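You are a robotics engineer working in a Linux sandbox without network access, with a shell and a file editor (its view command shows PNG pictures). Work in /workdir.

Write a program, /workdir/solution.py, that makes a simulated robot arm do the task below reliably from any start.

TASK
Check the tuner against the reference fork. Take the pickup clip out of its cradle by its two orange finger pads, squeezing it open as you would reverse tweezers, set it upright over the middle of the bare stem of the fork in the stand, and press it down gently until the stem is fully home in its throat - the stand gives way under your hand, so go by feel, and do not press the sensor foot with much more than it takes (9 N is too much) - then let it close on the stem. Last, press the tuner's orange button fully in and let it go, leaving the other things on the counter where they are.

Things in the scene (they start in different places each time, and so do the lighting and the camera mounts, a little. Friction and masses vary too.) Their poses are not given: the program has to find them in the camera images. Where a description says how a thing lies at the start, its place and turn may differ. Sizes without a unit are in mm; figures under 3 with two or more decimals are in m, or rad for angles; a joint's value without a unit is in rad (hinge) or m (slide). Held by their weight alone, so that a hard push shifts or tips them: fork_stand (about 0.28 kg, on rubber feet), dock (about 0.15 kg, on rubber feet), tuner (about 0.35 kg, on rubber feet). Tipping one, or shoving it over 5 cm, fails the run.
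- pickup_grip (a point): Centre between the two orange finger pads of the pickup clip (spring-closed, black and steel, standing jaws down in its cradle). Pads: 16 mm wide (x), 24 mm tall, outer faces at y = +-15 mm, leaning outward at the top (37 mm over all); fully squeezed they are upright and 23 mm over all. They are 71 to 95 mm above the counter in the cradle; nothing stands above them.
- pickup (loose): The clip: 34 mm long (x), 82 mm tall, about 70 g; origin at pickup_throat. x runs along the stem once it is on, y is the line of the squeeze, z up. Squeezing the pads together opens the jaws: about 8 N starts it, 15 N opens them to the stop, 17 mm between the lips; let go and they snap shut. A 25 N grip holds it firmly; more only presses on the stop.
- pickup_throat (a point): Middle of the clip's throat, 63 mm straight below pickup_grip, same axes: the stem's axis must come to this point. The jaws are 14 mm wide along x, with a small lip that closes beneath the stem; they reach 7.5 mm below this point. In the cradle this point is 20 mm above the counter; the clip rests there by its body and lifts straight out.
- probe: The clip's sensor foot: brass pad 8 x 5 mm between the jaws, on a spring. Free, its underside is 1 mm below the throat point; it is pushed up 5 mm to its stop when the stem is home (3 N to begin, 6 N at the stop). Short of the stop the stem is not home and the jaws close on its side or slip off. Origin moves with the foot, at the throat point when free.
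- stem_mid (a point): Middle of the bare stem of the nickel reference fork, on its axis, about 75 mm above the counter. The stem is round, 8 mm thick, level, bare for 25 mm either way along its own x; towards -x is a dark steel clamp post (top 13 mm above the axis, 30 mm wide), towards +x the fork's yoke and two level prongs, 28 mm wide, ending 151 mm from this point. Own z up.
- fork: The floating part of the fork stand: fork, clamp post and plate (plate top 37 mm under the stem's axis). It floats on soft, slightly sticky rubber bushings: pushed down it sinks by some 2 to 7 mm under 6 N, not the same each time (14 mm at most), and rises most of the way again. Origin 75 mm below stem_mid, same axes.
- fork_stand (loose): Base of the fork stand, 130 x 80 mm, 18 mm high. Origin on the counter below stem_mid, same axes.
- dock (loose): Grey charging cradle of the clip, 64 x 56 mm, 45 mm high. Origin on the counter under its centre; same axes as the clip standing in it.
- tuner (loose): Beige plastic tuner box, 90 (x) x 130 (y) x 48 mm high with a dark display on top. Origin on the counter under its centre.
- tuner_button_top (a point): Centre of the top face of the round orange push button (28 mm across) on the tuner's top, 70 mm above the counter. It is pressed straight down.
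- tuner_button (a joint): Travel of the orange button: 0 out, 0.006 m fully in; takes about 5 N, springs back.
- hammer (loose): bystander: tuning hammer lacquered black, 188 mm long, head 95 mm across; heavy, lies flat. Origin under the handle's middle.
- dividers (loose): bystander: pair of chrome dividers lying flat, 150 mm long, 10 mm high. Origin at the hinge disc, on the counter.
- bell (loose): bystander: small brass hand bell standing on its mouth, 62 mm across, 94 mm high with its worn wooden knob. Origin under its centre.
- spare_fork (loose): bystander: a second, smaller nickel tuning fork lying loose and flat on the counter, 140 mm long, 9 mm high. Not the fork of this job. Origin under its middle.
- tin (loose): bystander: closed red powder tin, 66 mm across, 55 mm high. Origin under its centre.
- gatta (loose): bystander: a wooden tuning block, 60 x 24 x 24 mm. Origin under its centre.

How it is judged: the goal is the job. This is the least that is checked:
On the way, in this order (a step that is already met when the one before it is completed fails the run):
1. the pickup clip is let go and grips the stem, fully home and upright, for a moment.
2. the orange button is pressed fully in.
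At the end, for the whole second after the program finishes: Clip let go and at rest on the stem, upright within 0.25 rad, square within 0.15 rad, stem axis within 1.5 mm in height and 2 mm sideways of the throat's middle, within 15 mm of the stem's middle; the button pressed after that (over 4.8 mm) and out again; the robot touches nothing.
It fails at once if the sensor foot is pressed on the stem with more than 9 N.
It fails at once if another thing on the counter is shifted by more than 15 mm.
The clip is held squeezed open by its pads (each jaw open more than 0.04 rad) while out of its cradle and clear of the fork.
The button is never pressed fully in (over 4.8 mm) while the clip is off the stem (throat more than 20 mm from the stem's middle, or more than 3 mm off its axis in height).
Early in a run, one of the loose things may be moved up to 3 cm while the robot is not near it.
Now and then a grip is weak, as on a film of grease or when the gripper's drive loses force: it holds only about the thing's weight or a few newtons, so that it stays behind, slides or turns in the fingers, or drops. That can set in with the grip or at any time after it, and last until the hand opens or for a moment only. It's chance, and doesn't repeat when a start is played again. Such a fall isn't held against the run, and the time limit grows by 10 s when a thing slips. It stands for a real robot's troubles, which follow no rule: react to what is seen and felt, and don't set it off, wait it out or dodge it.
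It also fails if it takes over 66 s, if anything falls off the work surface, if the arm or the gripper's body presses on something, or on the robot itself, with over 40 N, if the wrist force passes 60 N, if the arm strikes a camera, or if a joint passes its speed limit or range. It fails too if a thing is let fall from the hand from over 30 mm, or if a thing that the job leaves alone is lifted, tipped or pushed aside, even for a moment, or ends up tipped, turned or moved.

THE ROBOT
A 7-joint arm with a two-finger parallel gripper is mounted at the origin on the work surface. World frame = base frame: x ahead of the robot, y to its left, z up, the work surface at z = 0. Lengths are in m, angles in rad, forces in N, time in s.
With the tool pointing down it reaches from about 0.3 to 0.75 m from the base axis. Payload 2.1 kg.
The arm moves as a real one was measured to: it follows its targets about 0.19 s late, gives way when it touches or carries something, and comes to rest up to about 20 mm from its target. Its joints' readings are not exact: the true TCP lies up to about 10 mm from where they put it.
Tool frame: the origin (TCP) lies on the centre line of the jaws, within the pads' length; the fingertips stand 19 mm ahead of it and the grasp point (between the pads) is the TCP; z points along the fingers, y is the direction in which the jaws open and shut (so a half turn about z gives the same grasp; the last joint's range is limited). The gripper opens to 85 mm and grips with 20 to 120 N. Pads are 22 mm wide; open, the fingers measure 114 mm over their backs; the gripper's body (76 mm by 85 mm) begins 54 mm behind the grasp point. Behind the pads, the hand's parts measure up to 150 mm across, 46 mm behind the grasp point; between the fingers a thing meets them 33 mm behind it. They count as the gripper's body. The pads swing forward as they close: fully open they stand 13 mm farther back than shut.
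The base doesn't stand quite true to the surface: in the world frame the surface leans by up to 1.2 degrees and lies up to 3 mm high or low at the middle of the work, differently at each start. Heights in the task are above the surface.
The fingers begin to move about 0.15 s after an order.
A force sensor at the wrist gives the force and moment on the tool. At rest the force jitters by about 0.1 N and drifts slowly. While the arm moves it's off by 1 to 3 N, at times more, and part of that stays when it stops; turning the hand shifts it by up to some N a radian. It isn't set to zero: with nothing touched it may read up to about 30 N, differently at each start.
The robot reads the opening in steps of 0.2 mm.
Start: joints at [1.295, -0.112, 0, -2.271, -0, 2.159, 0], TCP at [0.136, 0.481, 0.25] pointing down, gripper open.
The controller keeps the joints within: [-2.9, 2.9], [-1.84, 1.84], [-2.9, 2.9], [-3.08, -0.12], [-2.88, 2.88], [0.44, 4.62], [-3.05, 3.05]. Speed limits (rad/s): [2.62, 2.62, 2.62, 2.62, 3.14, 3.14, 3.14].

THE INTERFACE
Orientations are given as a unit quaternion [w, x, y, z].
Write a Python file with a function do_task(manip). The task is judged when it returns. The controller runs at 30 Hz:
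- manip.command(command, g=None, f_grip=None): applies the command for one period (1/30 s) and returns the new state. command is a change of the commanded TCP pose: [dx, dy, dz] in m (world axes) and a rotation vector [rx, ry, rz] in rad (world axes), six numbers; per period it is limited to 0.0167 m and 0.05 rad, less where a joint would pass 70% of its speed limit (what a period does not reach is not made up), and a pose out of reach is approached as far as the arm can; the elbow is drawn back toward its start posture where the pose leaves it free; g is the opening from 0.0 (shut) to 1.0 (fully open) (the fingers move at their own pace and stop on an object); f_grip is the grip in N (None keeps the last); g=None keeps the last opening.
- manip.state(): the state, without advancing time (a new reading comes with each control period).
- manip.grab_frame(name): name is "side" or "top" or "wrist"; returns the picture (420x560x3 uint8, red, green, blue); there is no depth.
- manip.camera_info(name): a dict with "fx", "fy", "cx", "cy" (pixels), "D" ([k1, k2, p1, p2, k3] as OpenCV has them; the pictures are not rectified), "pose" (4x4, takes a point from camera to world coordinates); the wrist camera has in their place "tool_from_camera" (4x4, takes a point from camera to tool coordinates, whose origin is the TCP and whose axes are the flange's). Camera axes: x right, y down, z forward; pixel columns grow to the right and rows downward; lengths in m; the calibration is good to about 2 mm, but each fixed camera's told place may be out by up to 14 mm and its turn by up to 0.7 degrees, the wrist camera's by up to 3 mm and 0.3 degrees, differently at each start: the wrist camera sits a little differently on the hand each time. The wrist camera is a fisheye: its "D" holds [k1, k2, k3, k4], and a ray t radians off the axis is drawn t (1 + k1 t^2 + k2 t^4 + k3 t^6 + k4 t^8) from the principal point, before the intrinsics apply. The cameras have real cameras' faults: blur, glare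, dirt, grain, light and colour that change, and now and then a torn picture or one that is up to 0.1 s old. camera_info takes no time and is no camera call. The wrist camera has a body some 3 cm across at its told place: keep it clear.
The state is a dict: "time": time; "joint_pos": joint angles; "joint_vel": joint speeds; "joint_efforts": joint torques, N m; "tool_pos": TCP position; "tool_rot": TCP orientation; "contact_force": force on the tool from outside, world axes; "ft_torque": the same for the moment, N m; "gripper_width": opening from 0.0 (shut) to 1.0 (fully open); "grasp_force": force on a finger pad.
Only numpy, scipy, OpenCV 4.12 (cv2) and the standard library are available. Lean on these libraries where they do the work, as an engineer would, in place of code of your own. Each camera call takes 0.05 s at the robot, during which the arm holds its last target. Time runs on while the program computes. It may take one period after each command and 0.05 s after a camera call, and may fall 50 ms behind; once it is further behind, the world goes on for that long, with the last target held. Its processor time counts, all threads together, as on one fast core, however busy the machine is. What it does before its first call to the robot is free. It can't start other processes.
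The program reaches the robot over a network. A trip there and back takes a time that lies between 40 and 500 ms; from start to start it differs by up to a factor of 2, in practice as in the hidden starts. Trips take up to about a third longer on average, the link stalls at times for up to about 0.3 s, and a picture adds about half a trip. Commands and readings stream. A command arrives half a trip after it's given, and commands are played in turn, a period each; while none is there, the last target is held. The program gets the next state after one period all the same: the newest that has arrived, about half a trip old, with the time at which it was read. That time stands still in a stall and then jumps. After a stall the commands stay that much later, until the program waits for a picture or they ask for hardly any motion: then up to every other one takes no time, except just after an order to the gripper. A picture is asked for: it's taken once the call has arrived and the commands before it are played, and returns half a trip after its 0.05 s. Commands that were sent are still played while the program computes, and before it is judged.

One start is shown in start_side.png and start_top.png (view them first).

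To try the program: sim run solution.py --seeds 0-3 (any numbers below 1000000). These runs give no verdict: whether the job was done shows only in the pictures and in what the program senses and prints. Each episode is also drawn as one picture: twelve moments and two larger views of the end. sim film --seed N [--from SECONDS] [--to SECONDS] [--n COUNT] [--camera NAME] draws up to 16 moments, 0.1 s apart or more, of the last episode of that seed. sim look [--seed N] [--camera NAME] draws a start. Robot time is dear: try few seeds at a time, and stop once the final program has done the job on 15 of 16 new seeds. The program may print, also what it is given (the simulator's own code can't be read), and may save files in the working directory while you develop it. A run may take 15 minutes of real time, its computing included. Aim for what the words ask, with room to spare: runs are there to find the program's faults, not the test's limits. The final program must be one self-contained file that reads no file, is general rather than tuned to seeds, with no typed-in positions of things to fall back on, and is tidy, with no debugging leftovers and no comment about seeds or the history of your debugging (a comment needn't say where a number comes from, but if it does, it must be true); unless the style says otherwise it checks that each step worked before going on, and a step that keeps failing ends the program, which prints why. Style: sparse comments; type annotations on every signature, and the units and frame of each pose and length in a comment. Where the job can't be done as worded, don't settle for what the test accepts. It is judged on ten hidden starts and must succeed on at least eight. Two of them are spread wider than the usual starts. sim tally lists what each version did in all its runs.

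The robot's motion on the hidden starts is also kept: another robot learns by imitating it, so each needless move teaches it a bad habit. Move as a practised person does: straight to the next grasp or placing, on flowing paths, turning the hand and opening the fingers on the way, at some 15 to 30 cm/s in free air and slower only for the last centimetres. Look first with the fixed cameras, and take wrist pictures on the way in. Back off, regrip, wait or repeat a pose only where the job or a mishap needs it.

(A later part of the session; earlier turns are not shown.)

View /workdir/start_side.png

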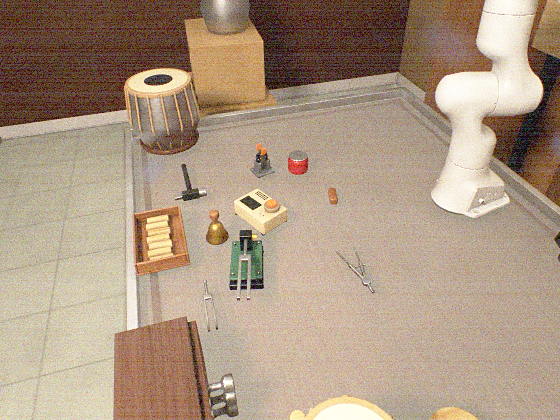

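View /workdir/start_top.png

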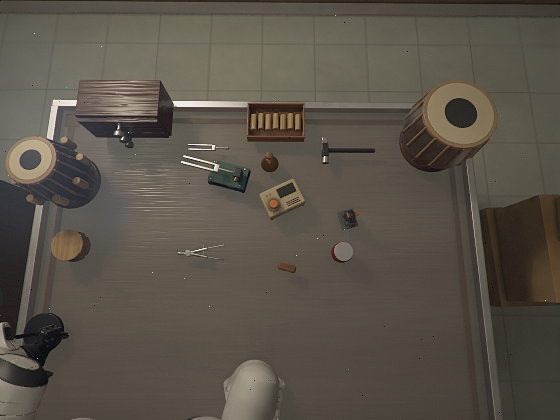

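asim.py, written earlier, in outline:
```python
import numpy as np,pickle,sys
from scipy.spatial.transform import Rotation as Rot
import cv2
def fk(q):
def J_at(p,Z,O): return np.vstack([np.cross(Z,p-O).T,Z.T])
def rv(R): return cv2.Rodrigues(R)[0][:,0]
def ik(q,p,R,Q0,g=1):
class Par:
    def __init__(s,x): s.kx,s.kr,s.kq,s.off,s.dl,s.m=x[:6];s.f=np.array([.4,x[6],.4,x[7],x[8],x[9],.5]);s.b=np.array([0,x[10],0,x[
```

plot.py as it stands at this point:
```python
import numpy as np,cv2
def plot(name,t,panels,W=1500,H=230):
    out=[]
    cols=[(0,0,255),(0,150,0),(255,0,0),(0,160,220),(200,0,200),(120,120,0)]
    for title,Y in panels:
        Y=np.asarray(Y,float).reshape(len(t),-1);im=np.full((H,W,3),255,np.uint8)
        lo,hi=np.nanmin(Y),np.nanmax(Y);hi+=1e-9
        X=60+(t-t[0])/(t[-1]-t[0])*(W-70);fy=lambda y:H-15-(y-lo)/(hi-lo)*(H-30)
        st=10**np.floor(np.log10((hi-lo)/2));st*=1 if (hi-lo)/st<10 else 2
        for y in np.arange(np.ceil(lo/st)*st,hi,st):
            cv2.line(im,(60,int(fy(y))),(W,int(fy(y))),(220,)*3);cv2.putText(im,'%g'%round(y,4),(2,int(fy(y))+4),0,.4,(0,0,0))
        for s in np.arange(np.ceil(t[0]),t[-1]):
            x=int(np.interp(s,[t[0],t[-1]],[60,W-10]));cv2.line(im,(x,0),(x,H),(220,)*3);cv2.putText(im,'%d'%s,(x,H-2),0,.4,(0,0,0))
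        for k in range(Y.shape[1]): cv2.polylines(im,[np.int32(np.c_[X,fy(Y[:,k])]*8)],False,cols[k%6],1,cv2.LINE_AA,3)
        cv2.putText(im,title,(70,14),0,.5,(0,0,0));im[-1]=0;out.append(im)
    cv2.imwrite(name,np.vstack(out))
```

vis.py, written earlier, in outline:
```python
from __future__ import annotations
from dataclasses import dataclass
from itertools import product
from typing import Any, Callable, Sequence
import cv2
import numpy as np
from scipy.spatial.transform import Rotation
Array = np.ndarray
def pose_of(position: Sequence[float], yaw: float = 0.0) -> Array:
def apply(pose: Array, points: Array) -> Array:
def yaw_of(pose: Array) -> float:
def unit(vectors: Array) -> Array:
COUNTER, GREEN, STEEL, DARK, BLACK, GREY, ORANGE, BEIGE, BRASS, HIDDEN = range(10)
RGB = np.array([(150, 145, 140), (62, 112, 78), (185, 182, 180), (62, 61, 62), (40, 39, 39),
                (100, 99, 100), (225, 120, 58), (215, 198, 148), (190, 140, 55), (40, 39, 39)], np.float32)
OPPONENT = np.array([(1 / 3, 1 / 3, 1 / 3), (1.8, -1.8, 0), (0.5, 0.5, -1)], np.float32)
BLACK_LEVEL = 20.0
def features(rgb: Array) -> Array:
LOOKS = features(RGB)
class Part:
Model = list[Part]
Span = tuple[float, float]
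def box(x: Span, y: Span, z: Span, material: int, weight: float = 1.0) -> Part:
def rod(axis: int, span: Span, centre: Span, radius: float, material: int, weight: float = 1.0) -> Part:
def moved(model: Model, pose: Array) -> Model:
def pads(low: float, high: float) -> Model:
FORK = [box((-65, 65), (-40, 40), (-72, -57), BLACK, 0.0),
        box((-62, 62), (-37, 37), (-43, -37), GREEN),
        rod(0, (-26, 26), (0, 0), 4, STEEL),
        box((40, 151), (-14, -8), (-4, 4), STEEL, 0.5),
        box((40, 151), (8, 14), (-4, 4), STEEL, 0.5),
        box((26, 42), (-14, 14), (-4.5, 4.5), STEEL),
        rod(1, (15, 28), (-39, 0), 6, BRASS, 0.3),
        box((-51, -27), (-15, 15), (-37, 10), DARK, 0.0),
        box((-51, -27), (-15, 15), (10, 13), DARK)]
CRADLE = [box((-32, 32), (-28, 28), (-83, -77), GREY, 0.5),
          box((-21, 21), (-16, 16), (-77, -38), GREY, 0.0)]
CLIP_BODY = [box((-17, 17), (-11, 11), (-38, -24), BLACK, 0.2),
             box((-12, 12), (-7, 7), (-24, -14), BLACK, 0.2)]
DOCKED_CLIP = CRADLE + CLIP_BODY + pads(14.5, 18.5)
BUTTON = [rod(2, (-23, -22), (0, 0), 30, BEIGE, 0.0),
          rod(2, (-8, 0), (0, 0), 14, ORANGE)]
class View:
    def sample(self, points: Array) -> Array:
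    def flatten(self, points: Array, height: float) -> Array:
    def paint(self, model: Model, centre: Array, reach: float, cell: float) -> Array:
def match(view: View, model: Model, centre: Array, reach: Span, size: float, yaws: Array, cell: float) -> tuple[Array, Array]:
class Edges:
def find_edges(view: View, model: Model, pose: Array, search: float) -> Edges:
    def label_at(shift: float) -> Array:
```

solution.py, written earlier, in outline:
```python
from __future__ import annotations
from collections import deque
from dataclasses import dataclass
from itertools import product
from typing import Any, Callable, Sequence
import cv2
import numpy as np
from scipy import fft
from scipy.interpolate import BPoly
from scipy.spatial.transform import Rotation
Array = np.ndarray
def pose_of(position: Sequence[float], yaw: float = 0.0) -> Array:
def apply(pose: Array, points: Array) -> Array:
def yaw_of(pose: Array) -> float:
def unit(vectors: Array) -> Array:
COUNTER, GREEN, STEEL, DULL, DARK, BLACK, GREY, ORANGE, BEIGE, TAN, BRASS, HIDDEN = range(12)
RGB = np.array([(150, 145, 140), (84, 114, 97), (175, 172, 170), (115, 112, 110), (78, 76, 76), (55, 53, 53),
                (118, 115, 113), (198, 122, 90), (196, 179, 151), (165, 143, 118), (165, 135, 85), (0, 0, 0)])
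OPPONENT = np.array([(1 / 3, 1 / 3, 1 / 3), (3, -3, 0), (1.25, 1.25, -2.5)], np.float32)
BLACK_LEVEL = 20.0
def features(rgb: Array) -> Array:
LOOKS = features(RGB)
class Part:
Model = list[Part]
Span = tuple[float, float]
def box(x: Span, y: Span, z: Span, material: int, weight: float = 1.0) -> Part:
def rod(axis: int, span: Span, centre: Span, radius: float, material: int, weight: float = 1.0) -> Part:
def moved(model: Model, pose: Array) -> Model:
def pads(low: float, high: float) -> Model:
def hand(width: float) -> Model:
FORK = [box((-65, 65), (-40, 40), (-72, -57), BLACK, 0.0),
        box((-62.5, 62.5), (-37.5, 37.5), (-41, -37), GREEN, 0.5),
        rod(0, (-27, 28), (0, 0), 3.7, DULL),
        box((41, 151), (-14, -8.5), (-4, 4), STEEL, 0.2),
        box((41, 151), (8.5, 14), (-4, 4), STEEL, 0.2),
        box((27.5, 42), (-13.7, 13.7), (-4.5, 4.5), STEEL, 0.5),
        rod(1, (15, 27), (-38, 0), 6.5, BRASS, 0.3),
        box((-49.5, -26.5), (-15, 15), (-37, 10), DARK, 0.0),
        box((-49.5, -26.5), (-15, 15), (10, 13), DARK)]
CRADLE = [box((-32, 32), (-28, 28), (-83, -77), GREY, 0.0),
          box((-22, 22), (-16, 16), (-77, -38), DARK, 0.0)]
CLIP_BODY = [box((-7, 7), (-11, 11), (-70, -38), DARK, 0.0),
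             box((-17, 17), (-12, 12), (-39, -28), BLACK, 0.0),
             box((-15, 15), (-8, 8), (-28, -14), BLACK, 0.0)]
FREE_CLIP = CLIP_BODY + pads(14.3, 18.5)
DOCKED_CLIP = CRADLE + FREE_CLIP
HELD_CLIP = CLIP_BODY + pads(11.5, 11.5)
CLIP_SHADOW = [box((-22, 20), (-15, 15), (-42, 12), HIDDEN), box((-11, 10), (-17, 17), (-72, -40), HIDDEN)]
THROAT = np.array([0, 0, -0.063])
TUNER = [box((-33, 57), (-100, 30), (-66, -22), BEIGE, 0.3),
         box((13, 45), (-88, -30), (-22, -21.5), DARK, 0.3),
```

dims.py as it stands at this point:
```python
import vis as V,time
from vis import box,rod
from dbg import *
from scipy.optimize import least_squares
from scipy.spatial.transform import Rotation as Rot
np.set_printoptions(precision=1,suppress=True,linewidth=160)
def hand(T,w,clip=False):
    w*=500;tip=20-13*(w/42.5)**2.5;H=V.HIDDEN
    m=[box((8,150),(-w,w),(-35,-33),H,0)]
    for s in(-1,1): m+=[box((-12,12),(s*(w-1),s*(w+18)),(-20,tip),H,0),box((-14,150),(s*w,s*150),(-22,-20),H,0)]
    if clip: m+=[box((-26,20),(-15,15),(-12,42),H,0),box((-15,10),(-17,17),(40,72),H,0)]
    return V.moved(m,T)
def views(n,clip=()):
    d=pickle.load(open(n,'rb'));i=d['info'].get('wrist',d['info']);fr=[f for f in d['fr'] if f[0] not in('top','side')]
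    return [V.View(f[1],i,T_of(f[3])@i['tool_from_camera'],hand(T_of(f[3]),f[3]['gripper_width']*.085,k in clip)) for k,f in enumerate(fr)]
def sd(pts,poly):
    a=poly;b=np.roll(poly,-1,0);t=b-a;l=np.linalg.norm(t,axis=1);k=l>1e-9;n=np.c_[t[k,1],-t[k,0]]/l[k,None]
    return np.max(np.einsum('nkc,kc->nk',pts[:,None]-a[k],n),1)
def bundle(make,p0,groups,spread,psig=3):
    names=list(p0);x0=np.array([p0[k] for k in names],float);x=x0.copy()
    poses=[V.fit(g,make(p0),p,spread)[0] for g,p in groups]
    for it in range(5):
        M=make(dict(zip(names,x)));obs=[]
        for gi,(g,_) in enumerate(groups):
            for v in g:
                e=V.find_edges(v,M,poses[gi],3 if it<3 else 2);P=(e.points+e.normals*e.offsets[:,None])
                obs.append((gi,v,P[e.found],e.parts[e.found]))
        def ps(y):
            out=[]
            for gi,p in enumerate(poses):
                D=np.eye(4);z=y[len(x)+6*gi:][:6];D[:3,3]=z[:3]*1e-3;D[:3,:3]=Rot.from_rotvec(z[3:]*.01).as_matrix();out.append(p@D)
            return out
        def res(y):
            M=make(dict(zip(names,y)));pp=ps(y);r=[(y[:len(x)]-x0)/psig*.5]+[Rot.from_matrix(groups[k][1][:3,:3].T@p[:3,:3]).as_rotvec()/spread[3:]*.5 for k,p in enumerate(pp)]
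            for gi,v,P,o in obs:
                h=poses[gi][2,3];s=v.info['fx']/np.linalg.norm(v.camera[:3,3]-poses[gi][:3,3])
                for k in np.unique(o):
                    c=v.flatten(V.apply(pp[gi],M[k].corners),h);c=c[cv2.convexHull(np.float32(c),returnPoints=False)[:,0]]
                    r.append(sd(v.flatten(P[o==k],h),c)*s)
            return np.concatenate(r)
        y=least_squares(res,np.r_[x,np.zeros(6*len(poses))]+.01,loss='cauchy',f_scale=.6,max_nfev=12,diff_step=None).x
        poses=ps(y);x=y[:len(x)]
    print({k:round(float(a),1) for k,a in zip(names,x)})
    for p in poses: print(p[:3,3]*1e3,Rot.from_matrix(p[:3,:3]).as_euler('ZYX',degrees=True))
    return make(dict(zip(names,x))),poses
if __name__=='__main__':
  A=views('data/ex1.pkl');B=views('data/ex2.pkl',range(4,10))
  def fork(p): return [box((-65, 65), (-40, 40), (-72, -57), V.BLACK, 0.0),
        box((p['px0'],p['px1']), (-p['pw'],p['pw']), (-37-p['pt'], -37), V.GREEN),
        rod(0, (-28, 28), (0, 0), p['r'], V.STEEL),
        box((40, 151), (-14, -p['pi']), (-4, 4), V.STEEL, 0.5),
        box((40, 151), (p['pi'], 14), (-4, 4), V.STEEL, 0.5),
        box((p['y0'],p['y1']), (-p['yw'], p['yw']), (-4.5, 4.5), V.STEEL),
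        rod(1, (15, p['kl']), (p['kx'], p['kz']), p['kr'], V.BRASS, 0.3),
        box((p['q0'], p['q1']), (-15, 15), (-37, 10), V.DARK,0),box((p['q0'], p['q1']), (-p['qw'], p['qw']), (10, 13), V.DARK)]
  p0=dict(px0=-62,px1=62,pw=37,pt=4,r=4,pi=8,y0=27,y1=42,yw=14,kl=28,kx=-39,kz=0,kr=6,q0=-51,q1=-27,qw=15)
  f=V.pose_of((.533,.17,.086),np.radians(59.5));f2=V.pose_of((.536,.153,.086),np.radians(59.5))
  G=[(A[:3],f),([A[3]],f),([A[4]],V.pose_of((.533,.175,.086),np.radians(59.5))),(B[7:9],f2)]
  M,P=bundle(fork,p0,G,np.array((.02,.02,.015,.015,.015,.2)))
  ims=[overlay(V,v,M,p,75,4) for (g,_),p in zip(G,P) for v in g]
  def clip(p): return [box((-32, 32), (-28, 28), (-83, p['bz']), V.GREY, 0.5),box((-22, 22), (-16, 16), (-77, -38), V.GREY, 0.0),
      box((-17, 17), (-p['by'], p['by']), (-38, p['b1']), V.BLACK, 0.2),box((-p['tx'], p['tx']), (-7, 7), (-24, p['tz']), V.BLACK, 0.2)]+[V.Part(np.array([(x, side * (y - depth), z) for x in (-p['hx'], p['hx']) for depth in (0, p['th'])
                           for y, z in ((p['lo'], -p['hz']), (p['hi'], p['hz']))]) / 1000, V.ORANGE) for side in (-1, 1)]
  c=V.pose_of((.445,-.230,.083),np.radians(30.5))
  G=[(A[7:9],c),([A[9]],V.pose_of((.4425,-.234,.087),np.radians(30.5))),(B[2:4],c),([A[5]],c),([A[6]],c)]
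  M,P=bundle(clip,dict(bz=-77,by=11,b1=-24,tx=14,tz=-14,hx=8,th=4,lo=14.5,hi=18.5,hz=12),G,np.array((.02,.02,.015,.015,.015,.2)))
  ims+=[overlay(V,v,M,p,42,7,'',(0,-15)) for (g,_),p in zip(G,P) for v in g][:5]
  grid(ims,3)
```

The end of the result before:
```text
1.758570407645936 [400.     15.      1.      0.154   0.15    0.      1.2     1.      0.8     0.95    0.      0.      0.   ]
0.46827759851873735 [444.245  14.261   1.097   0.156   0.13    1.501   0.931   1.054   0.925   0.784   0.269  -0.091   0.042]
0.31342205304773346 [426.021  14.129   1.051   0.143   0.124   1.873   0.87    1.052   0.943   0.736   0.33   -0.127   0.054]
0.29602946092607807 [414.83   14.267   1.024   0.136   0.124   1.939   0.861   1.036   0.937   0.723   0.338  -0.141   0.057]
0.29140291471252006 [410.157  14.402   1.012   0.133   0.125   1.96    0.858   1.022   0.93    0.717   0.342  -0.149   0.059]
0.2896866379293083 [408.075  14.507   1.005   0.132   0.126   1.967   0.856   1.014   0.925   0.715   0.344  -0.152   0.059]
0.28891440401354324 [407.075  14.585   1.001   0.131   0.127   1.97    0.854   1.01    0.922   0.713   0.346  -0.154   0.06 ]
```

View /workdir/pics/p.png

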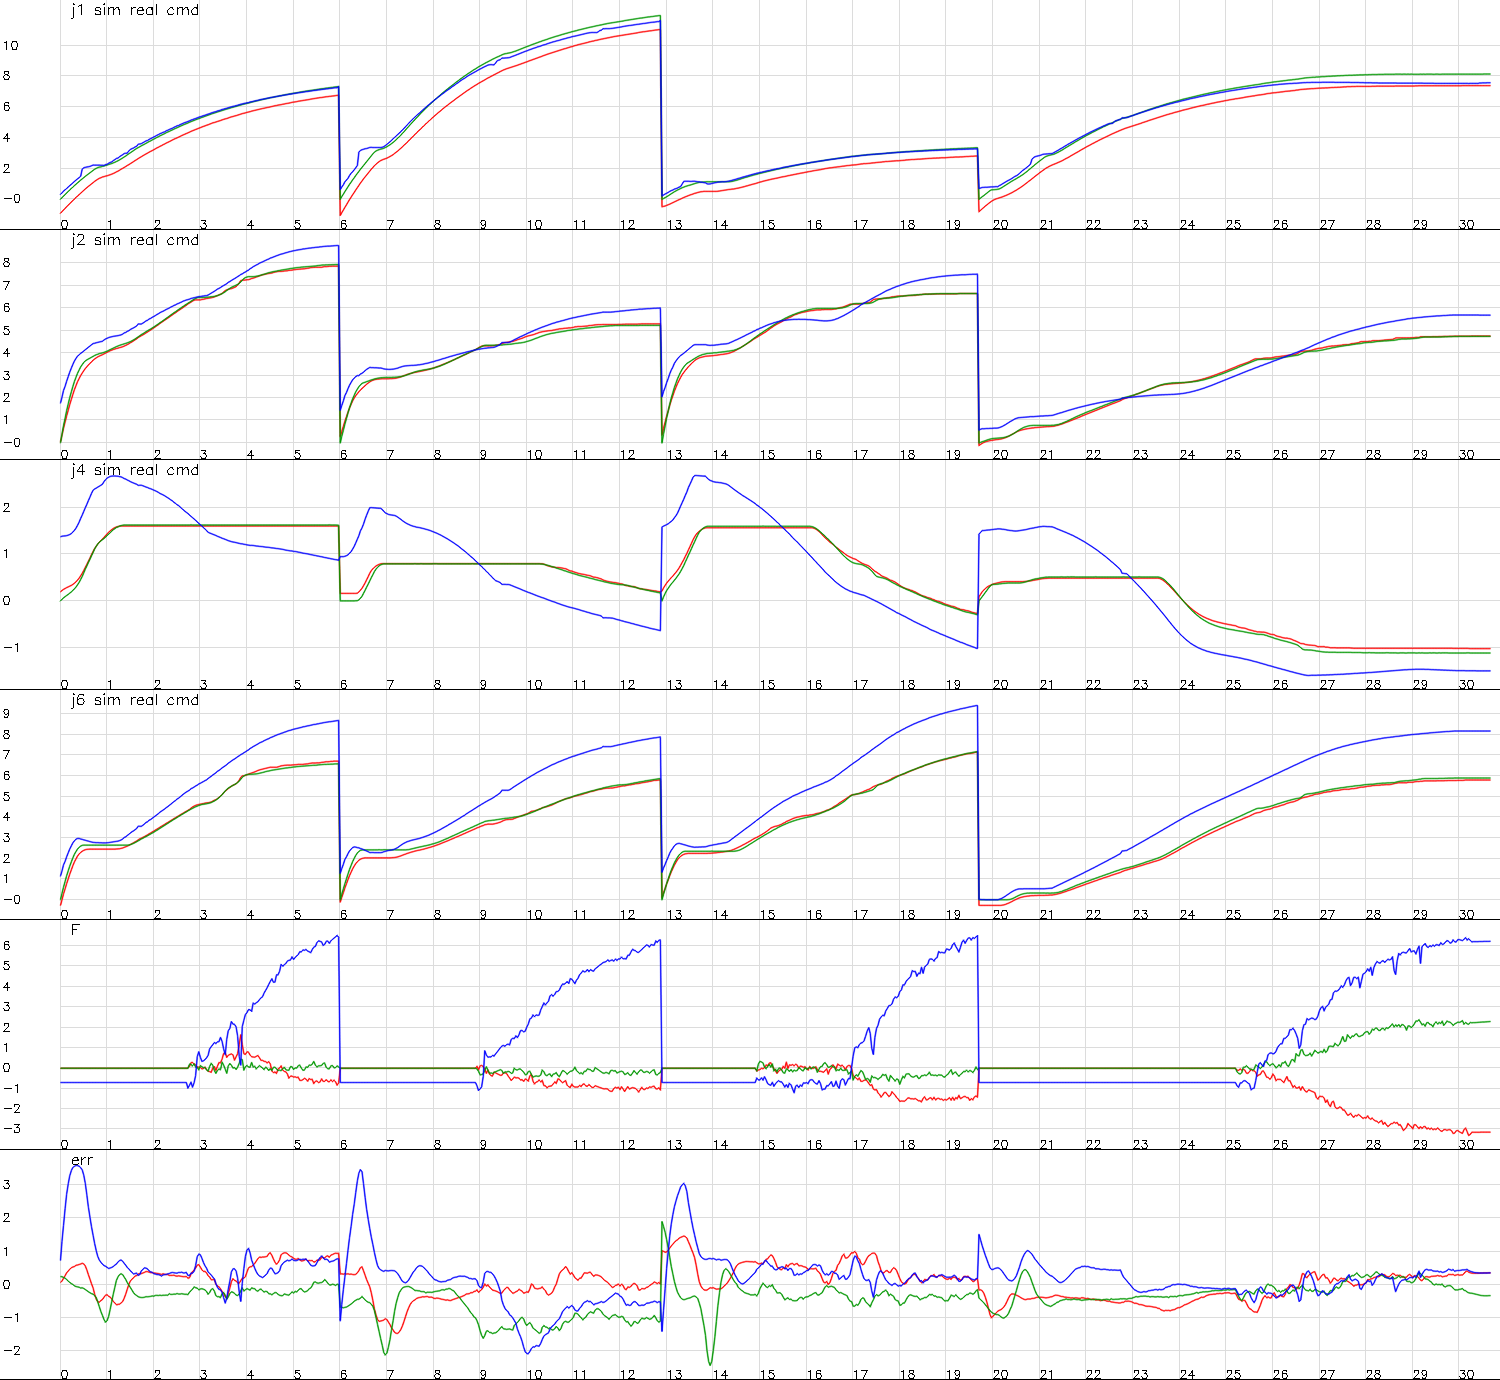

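```bash
cd /workdir; cat > fake.py <<'E'
from asim import *
from collections import deque
XF=np.load('/workdir/data/x.npy')
class Fake:
    def __init__(s,rng,p,yaw,stem=None):
        x=XF.copy();x[6:10]*=rng.uniform(.85,1.15,4);x[5]+=rng.uniform(-1,1);s.P=Par(x);s.rng=rng
        s.p=np.array(p,float);s.R=Rot.from_euler('ZX',[yaw,np.pi]).as_matrix()
        b=np.arctan2(p[1],p[0]);q=np.array([b,.3,0,-2.1,0,2.4,b-yaw])
        for i in range(10): q=ik(q,s.p,s.R,q*[1,1,0,1,1,1,1]+[0,0,-.15,0,0,0,0])
        s.q=q.copy();s.qd=q;s.n=rng.integers(3,7);s.buf=deque([q]*s.n);s.t=0;s.stem=stem;s.F=np.zeros(3);s.ks=rng.uniform(860,3000);s.anchor=None
        s.tip=np.array([0,0,.063]);s.H=[];s.mu=.3;s.mk()
    def mk(s):
        a,R,_,_=fk(s.q);qq=Rot.from_matrix(R).as_quat()
        s.s=dict(time=s.t,tool_pos=a,tool_rot=np.roll(qq,1),contact_force=s.F+s.rng.normal(0,.13,3),gripper_width=.26,joint_pos=s.q.copy(),grasp_force=30)
    def state(s): return s.s
    def tick(s,qd):
        s.buf.append(qd);qd=s.buf.popleft();g=fk(s.q);tp=g[0]+g[1]@s.tip;F=np.zeros(3);Kc=None
        if s.stem is not None:
            d=s.stem[2]+.005-tp[2]
            if d>0:
                F[2]=np.interp(d,[0,3/s.ks,6/s.ks+.005,30/s.ks+.005],[0,3,6,30])
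                if s.anchor is None: s.anchor=tp[:2].copy()
                e=s.anchor-tp[:2];f=e*1500;n=np.linalg.norm(f)
                if n>s.mu*F[2]: f*=s.mu*F[2]/n;s.anchor=tp[:2]+f/1500
                F[:2]=f;Kc=np.diag([800,800,s.ks])
            else: s.anchor=None
        s.F=F;s.q=step(s.P,s.q,qd,g,F,s.tip,1/30,Kc);s.t+=1/30;s.H.append(np.r_[s.t,tp,F,s.q,s.p]);s.mk()
    def command(s,c,g=None,f=None):
        s.p=s.p+c[:3];s.R=Rot.from_rotvec(c[3:]).as_matrix()@s.R
        s.qd=ik(s.qd,s.p,s.R,s.qd*[1,1,0,1,1,1,1],.022);s.tick(s.qd);return s.s
    def pause(s):
        for i in range(s.n+1): s.tick(s.qd)
E
cat > ct.py <<'E'
from fake import *
import solution as S,itertools
from plot import plot
from multiprocessing import Pool
UP=S.UP;level=np.array([1,1,0.])
def pic(a,m):
    b=a.state['time'];m.pause();a.state=m.state();a.trail.extend([a.goal]*round((a.state['time']-b)*30))
def trial(arg):
    seed,(o1,o2,t0,hold,sf,h2,vmax)=arg
    rng=np.random.default_rng(seed);stem=np.array([rng.uniform(.42,.7),rng.uniform(-.02,.25),.078]);fy=np.radians(rng.uniform(55,125))
    m=Fake(rng,(rng.uniform(.43,.67),rng.uniform(-.44,-.1),.083),rng.uniform(-.5,.5),stem);a=S.Arm(m);a.steer(m.tip)
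    out=S.unit(stem*level);g=stem+rng.normal(0,.010,3)*level
    ab=g+.07*UP+o1*out
    a.glide([a.goal+.1*UP,a.goal+.15*UP,a.goal+.18*UP,ab+.02*UP,ab],.22,S.pointing_down(fy),clear=.045)
    pic(a,m);i1=len(m.H);g=stem+rng.normal(0,.0015,3)
    # descent
    tr=a.trim.copy();end=g+h2*UP+o2*out+t0*out
    a.glide([end+.025*UP+.3*(a.goal-end)*level,end],.07,servo_from=None if sf is None else 2)
    a.trim=a.trim+t0*out;a.goal=a.goal-t0*out;a.trail=deque((x-t0*out for x in a.trail),maxlen=11)
    a.hold(hold,servo=sf*level);p0=a.here();pic(a,m);i2=len(m.H)
    H=np.array(m.H);sp=np.linalg.norm(H[-1,1:3]-H[-4,1:3])*10
    e2=(a.here()-stem)@out
    if not sf:
        d=(a.goal-a.here())*level;a.trim+=d;a.goal=a.goal-d;a.trail=deque((x-d for x in a.trail),maxlen=11)
    for k in range(300):
        push=a.force(3)[2]
        if push>7: break
        here=a.here();off=(stem-a.goal)*level;n=np.linalg.norm(off)
        goal=a.goal+off*min(.25,.012/30/max(n,1e-9))
        speed=np.clip(.002*(8-push),0,vmax)
        if push<1: speed*=np.interp(np.linalg.norm((stem-here)[:2])/max(here[2]-stem[2]-.004,.002),(.4,1),(1,.25))
        a.step(goal-speed/30*UP,servo=level*(1 if push<1 else .5))
    a.hold(.5);H=np.array(m.H);lat=np.array([-np.sin(fy),np.cos(fy),0]);E=(H[:,1:4]-stem)@lat*1e3;c=H[:,6]>0
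    return [abs(E[c][0]),abs(E[c]).max(),H[:,6].max(),abs(H[-1,4:7]@lat),H[-1,0]-H[i1,0],sp*1e3,e2*1e3],np.c_[E,(H[:,1:4]-stem)@out*1e3,H[:,6],np.degrees(H[:,10]-H[-1,10])][i1:]
if __name__=='__main__':
  np.set_printoptions(precision=1,suppress=True,linewidth=200)
  with Pool(4) as p:
    for c in eval(sys.argv[1]):
        r=p.map(trial,[(s,c) for s in range(16)]);A=np.array([x[0] for x in r]);print(c,'mean',A.mean(0),'max',A.max(0),'min e2 %.1f'%A[:,-1].min())
  Y=np.vstack([x[1] for x in r[:8]]);plot('pics/p.png',np.arange(len(Y))/30,[('lat,rad',np.clip(Y[:,:2],-8,8)),('F',Y[:,2]),('j4',Y[:,3])])
E
echo "contact, max, F, Flat, T, speed at look, radial err at look"; time python3 ct.py "[(0,0,0,.3,1,.018,.012),(.01,0,.008,.3,1,.018,.012),(.02,.002,.008,.3,0,.018,.012),(.025,.003,.006,.3,0,.018,.012),(.03,.003,.004,.3,0,.02,.012)]"
```

View /workdir/pics/p.png

```text
contact, max, F, Flat, T, speed at look, radial err at look
(0, 0, 0, 0.3, 1, 0.018, 0.012) mean [177.  177.9  30.    1.6   6.2   7.1  -4.3] max [389.2 389.2  30.    2.1   6.9  14.1   0.6] min e2 -9.1
(0.01, 0, 0.008, 0.3, 1, 0.018, 0.012) mean [177.  177.9  30.    1.2   6.2   7.2   2.6] max [389.2 389.2  30.    2.    6.8  10.3   7.4] min e2 -2.7
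(0.02, 0.002, 0.008, 0.3, 0, 0.018, 0.012) mean [177.  177.9  30.    0.7   6.6   2.7   6.9] max [389.2 389.2  30.    1.6   8.    5.2  10.7] min e2 0.8
(0.025, 0.003, 0.006, 0.3, 0, 0.018, 0.012) mean [177.  177.9  30.    0.7   6.4   2.8   6.5] max [389.2 389.2  30.    1.5   7.2   5.2   9.7] min e2 3.8
(0.03, 0.003, 0.004, 0.3, 0, 0.02, 0.012) mean [177.  177.9  30.    1.1   6.3   2.8   5.2] max [389.2 389.2  30.    1.7   7.    5.4   9.9] min e2 1.9

real	0m18.902s
user	1m5.018s
sys	0m0.349s
```

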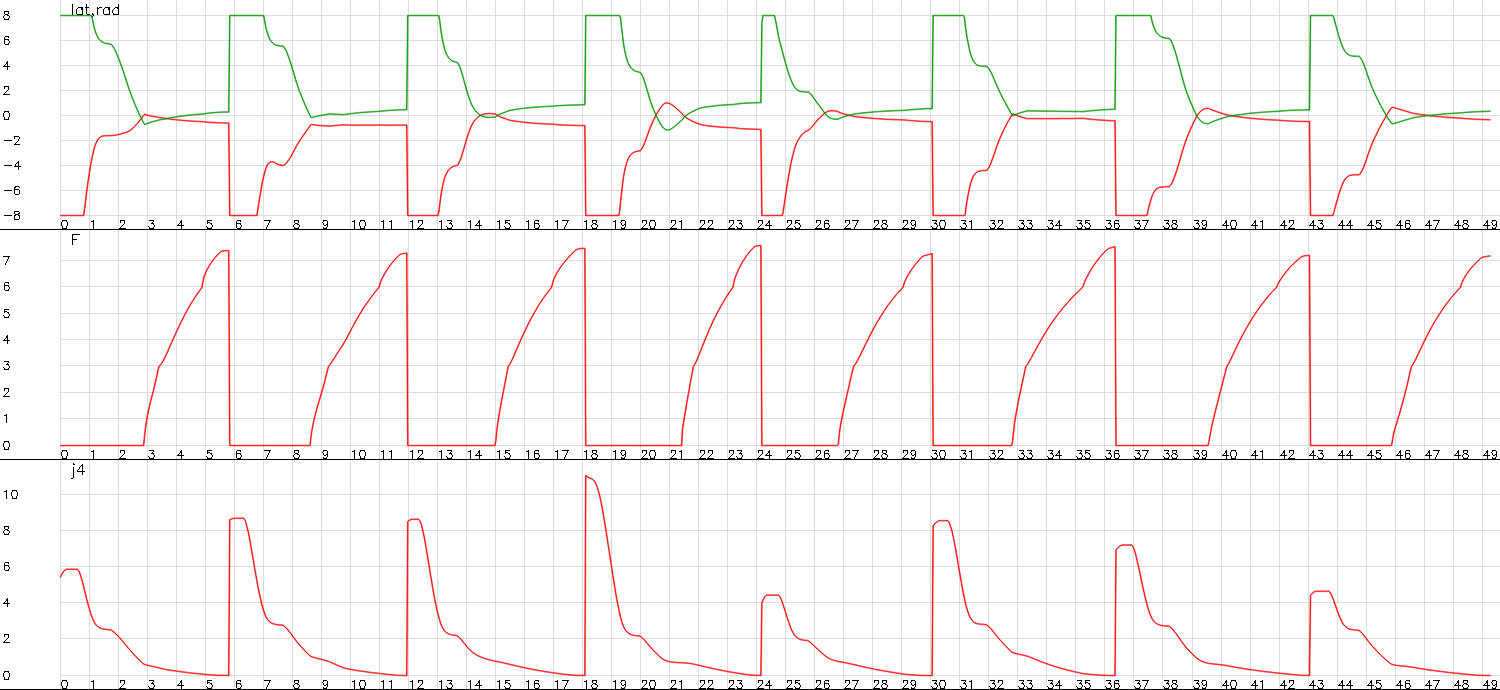

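```bash
cd /workdir; sed -i 's/rng.uniform(-.5,.5),stem);/rng.uniform(-.5,.5),None);/; s/pic(a,m);i1=len(m.H);/pic(a,m);m.stem=stem;i1=len(m.H);/; s/range(16)/range(32)/' ct.py; python3 ct.py "[(0,0,0,.3,1,.018,.012),(0,0,.006,.3,0,.018,.012),(.01,0,.005,.3,0,.018,.012),(.015,0,.005,.3,0,.02,.012),(.025,0,.005,.3,0,.02,.012),(.025,0,.002,.3,0,.02,.012),(.025,0,.005,.3,0,.02,.015)]"
```

```text
(0, 0, 0, 0.3, 1, 0.018, 0.012) mean [ 0.6  1.6  7.4  1.5  6.1  6.5 -3.7] max [ 1.3  2.5  7.8  2.1  6.9 14.1  0.7] min e2 -11.7
(0, 0, 0.006, 0.3, 0, 0.018, 0.012) mean [0.5 1.4 7.5 1.3 6.  2.3 0.5] max [1.8 2.6 7.7 2.1 6.8 5.9 5.9] min e2 -8.2
(0.01, 0, 0.005, 0.3, 0, 0.018, 0.012) mean [0.5 1.1 7.4 1.3 6.  2.3 1.5] max [2.1 2.5 7.6 2.1 6.9 5.1 5.9] min e2 -6.6
(0.015, 0, 0.005, 0.3, 0, 0.02, 0.012) mean [0.4 1.  7.4 1.2 6.1 2.3 2.3] max [2.  2.2 7.6 2.1 6.9 5.2 5.9] min e2 -4.4
(0.025, 0, 0.005, 0.3, 0, 0.02, 0.012) mean [0.5 1.  7.4 1.2 6.2 2.6 3.1] max [2.2 2.2 7.6 2.1 7.1 5.3 6.8] min e2 -0.2
(0.025, 0, 0.002, 0.3, 0, 0.02, 0.012) mean [0.5 1.  7.4 1.1 6.2 2.6 0.3] max [2.3 2.3 7.7 2.1 7.  5.3 4.4] min e2 -3.1
(0.025, 0, 0.005, 0.3, 0, 0.02, 0.015) mean [0.5 1.  7.4 1.2 5.8 2.6 3.1] max [1.9 1.9 7.7 1.8 6.6 5.3 6.8] min e2 -0.2
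```

```bash
cd /workdir; sed -i 's/Y=np.vstack(\[x\[1\] for x in r\[:8\]\])/r.sort(key=lambda x:-x[0][1]);Y=np.vstack([x[1] for x in r[:6]])/' ct.py;  python3 ct.py "[(.02,0,.004,.3,0,.02,.012)]"
```

View /workdir/pics/p.png

```text
(0.02, 0, 0.004, 0.3, 0, 0.02, 0.012) mean [0.4 0.9 7.4 1.2 6.1 2.5 1.8] max [2.3 2.3 7.6 2.1 7.  5.2 5.6] min e2 -1.4
```

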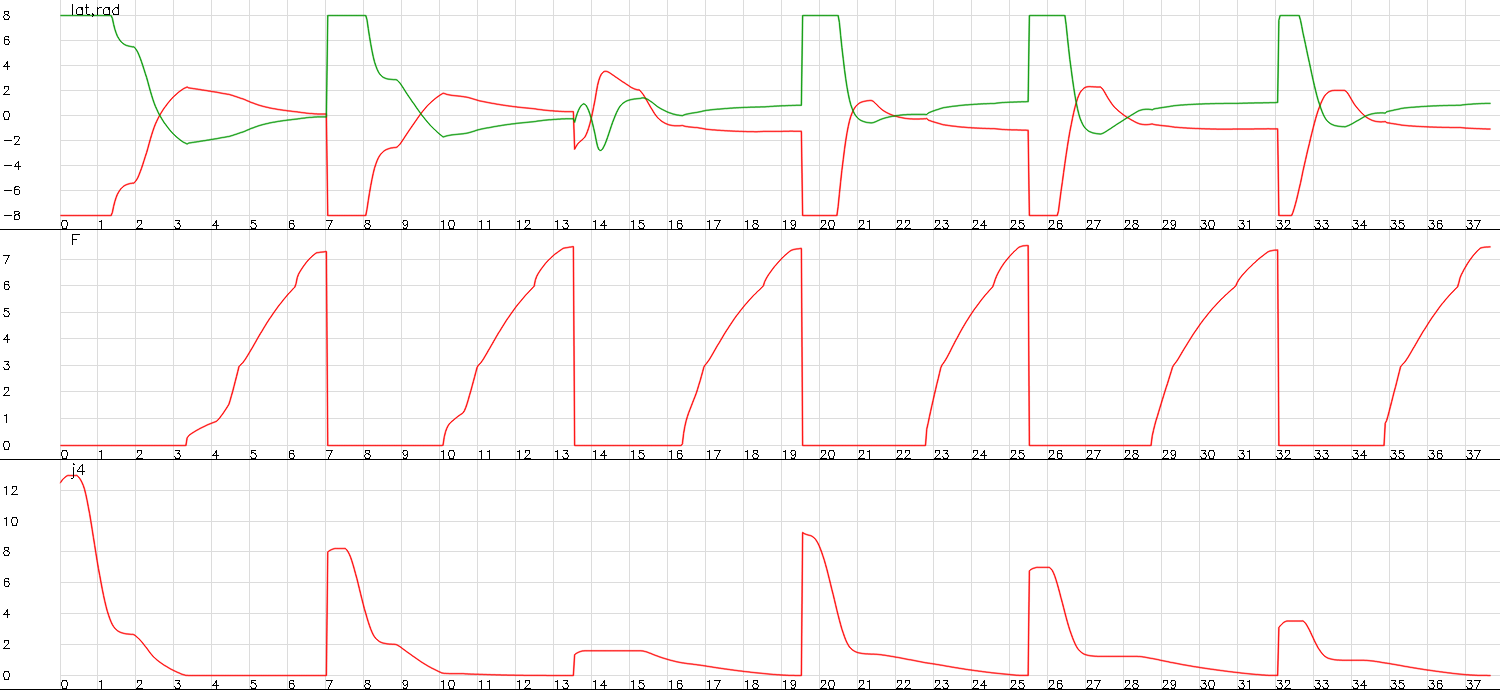

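```bash
cd /workdir; python3 - <<'E'
s=open('ct.py').read()
s=s.replace("sf,h2,vmax)=arg","sf,h2,vmax,ff,sl,gc,t1)=arg")
s=s.replace("(.4,1),(1,.25))","(.4,1),(1,sl))")
s=s.replace("a.step(goal-speed/30*UP,servo=level*(1 if push<1 else .5))","a.trim=a.trim-out*ff*speed/30*(push>.7)\n        a.step(goal-speed/30*UP,servo=level*(k>t1)*(1 if push<1 else gc))")
s=s.replace("s.mu","s.mu").replace("m.stem=stem;","m.stem=stem;m.mu=.2;")
open('ct.py','w').write(s)
E
python3 ct.py "[(.02,0,.004,.3,0,.02,.012)+x for x in ((0,1,.5,0),(0,1,1,0),(0,1,1,12),(.1,1,1,12),(.2,1,1,12),(.2,1,.5,12),(.3,1,1,12),(.2,.6,1,16))]+[(.025,0,.002,.3,0,.02,.012,.2,1,1,10)]"
```

```text
(0.02, 0, 0.004, 0.3, 0, 0.02, 0.012, 0, 1, 0.5, 0) mean [0.4 1.1 7.4 1.  6.1 2.5 1.8] max [2.3 2.3 7.7 1.5 6.9 5.2 5.6] min e2 -1.4
(0.02, 0, 0.004, 0.3, 0, 0.02, 0.012, 0, 1, 1, 0) mean [0.4 0.9 7.5 0.7 6.1 2.5 1.8] max [2.3 2.3 7.8 1.5 6.9 5.2 5.6] min e2 -1.4
(0.02, 0, 0.004, 0.3, 0, 0.02, 0.012, 0, 1, 1, 12) mean [0.4 0.9 7.5 0.7 6.1 2.5 1.8] max [2.1 2.1 7.8 1.5 6.9 5.2 5.6] min e2 -1.4
(0.02, 0, 0.004, 0.3, 0, 0.02, 0.012, 0.1, 1, 1, 12) mean [0.4 0.7 7.5 0.6 6.1 2.5 1.8] max [2.1 2.1 7.8 1.4 6.9 5.2 5.6] min e2 -1.4
(0.02, 0, 0.004, 0.3, 0, 0.02, 0.012, 0.2, 1, 1, 12) mean [0.4 0.6 7.4 0.5 6.2 2.5 1.8] max [2.1 2.1 7.7 1.5 6.9 5.2 5.6] min e2 -1.4
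(0.02, 0, 0.004, 0.3, 0, 0.02, 0.012, 0.2, 1, 0.5, 12) mean [0.4 0.6 7.4 0.5 6.2 2.5 1.8] max [2.1 2.1 7.7 1.3 6.9 5.2 5.6] min e2 -1.4
(0.02, 0, 0.004, 0.3, 0, 0.02, 0.012, 0.3, 1, 1, 12) mean [0.4 0.6 7.4 0.4 6.1 2.5 1.8] max [2.1 2.1 7.9 1.5 7.  5.2 5.6] min e2 -1.4
(0.02, 0, 0.004, 0.3, 0, 0.02, 0.012, 0.2, 0.6, 1, 16) mean [0.3 0.6 7.4 0.5 6.2 2.5 1.8] max [2.  2.  7.8 1.5 6.9 5.2 5.6] min e2 -1.4
(0.025, 0, 0.002, 0.3, 0, 0.02, 0.012, 0.2, 1, 1, 10) mean [0.5 0.8 7.5 0.5 6.2 2.6 0.3] max [2.4 2.4 8.  1.3 7.  5.3 4.4] min e2 -3.1
```

```bash
cd /workdir; python3 - <<'E'
s=open('ct.py').read()
s=s.replace("ff,sl,gc,t1)=arg","h1,slant)=arg;ff,sl,gc,t1=.2,1,1,10").replace("g+.07*UP+o1*out","g+h1*UP+o1*out").replace("rng.normal(0,.010,3)","rng.normal(0,.015,3)")
s=s.replace("a.glide([end+.025*UP+.3*(a.goal-end)*level,end],.07,","hh=(a.goal-end)[2];dv=UP+slant*out\n    a.glide([end+dv*hh*.9,end+dv*hh*.75,end+dv*hh*.5,end],.08,")
s=s.replace("range(32)","range(48)")
open('ct.py','w').write(s)
E
python3 ct.py "[(o1,0,t0,.3,0,.02,.012,h1,sl) for o1,t0,h1,sl in ((.01,.004,.07,0),(.01,.004,.09,0),(.01,.004,.09,.15),(.02,.004,.09,.25),(.01,.006,.09,.1))]"
```

View /workdir/pics/p.png

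```text
(0.01, 0, 0.004, 0.3, 0, 0.02, 0.012, 0.07, 0) mean [0.4 0.8 7.5 0.5 6.  1.9 0.4] max [2.3 2.4 8.3 1.5 7.1 4.4 4.6] min e2 -6.5
(0.01, 0, 0.004, 0.3, 0, 0.02, 0.012, 0.09, 0) mean [0.3 0.6 7.5 0.4 6.3 1.7 1.3] max [2.3 2.3 7.8 1.4 7.3 4.1 4.6] min e2 -4.4
(0.01, 0, 0.004, 0.3, 0, 0.02, 0.012, 0.09, 0.15) mean [0.3 0.6 7.5 0.4 6.3 1.9 1.4] max [2.3 2.3 7.8 1.4 7.3 4.2 4.7] min e2 -4.3
(0.02, 0, 0.004, 0.3, 0, 0.02, 0.012, 0.09, 0.25) mean [0.2 0.5 7.5 0.4 6.3 2.1 1.6] max [1.3 1.3 7.8 1.2 7.3 3.8 6.4] min e2 -1.7
(0.01, 0, 0.006, 0.3, 0, 0.02, 0.012, 0.09, 0.1) mean [0.4 0.6 7.4 0.5 6.3 1.8 3.4] max [2.  2.  8.  1.3 7.3 4.1 6.6] min e2 -2.3
```

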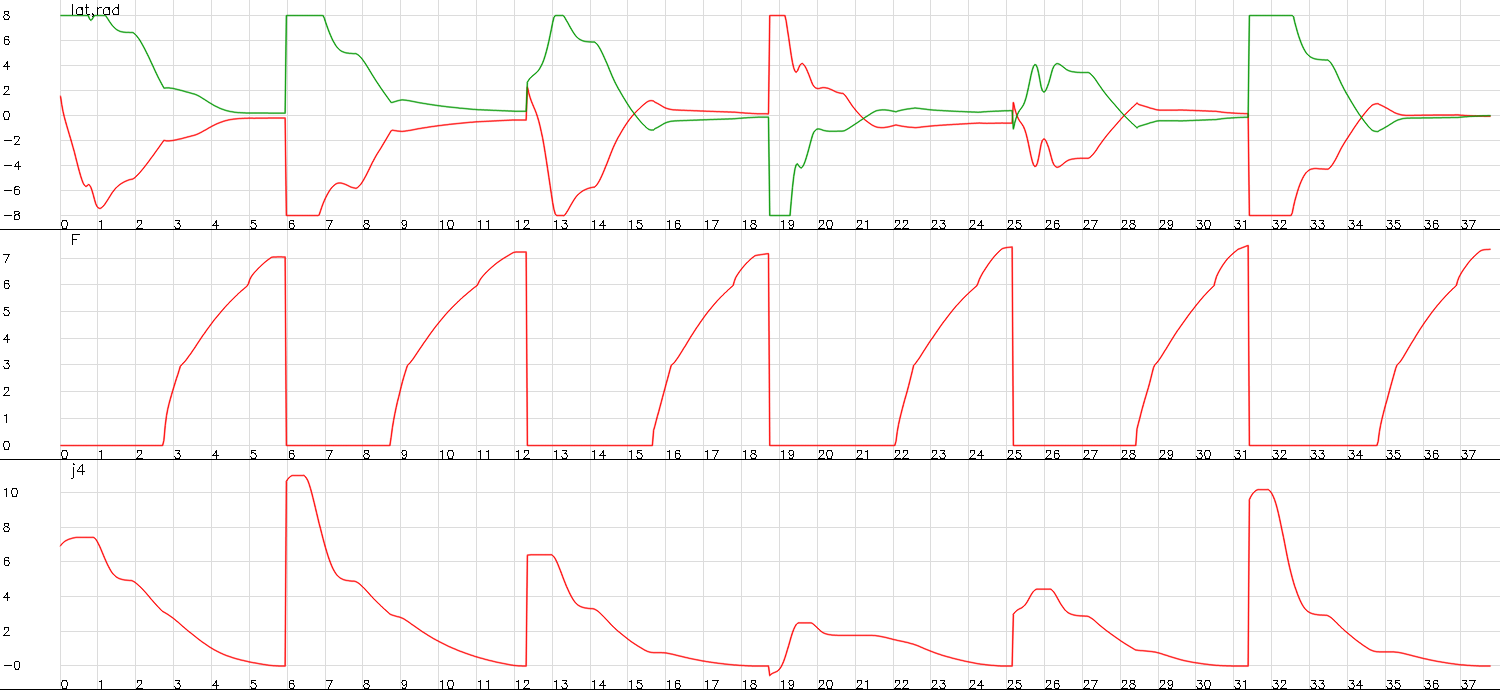

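```bash
cd /workdir; sed -i 's/^import vis as V,time/import solution as V,time,sys;sys.modules["S"]=V/; s/^from vis import/from solution import/' dims.py; cat > d3.py <<'E'
from dims import *
def pads(p): return [V.Part(np.array([(x, side * y, z) for x in (-p['hx'],p['hx']) for y in (p['i'],p['o']) for z in (-11.8,11.8)]) / 1000, V.ORANGE) for side in (-1, 1)]
def held(p): return [box((-7,7),(-11,11),(-70,-38),V.HIDDEN,0),box((-7,7),(9,18),(-71,-38),V.HIDDEN,0),
   box((-17,17), (-p['by'],p['by']), (p['b0'],p['b0']+6), V.BLACK, 1),box((-16,16), (-12,12), (-36,-24), V.BLACK, 0),box((-15,15), (-8,8), (-28, -13), V.BLACK, 0),
   box((-14,14),(-22,-11.6),(-22,20),V.BLACK,0),box((-14,14),(11.6,22),(-22,20),V.BLACK,0),
   rod(2,(p['lz']-.5,p['lz']),(0,0),p['lr'],V.GREEN,3)]+pads(p)
G=[]
for n in ('r2173767','r2173798','r2173730'):
  d=pickle.load(open(f'data/{n}.pkl','rb'));i=d['info']['wrist']
  for nt in [a for a in d['notes'] if a[0]=='fit' and a[1]=='HELD_CLIP'][:2]:
    f=d['fr'][nt[2]];h=np.linalg.inv(T_of(f[3]))@nt[3];G.append(([V.View(f[1],i,V.FLIP@i['tool_from_camera'],[])],V.pose_of((V.FLIP@h)[:3,3])))
d=pickle.load(open('data/ex2.pkl','rb'));fr=[f for f in d['fr'] if f[0]=='wrist']
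for k in(6,8): G.append(([V.View(fr[k][1],i,V.FLIP@i['tool_from_camera'],[])],V.pose_of((0,-.001,-.003))))
M,P=bundle(held,dict(hx=7.8,i=7.7,o=11.5,by=9,b0=-43,lz=-12,lr=1.8),G,np.array((.005,.003,.004,.004,.02,.004)),1.5)
grid([overlay(V,g[0],M,p,34,7,'',(0,-12)) for (g,_),p in zip(G,P)],4)
E
python3 d3.py
```

View /workdir/pics/m.png

```text
{'hx': 7.6, 'i': 7.5, 'o': 11.1, 'by': 7.1, 'b0': -43.8, 'lz': -11.8, 'lr': 1.8}
[-3.3 -3.   2.7] [-0.1 -0.1  1.6]
[-3.9 -2.7  3.7] [-0.3 -0.2  1.9]
[-4.7 -0.4  3.6] [ 0.  -0.6  1. ]
[-5.  -0.3  3.9] [ 0.  -0.9  0.7]
[-3.1 -1.5  0.7] [-0.  -1.5  0. ]
[-5.  -0.6  3.7] [-0.3 -3.   0.1]
[-2.5 -0.3 -0.1] [0.1 0.4 0.1]
[-2.8 -0.2  0.3] [0.  0.1 0.1]
```

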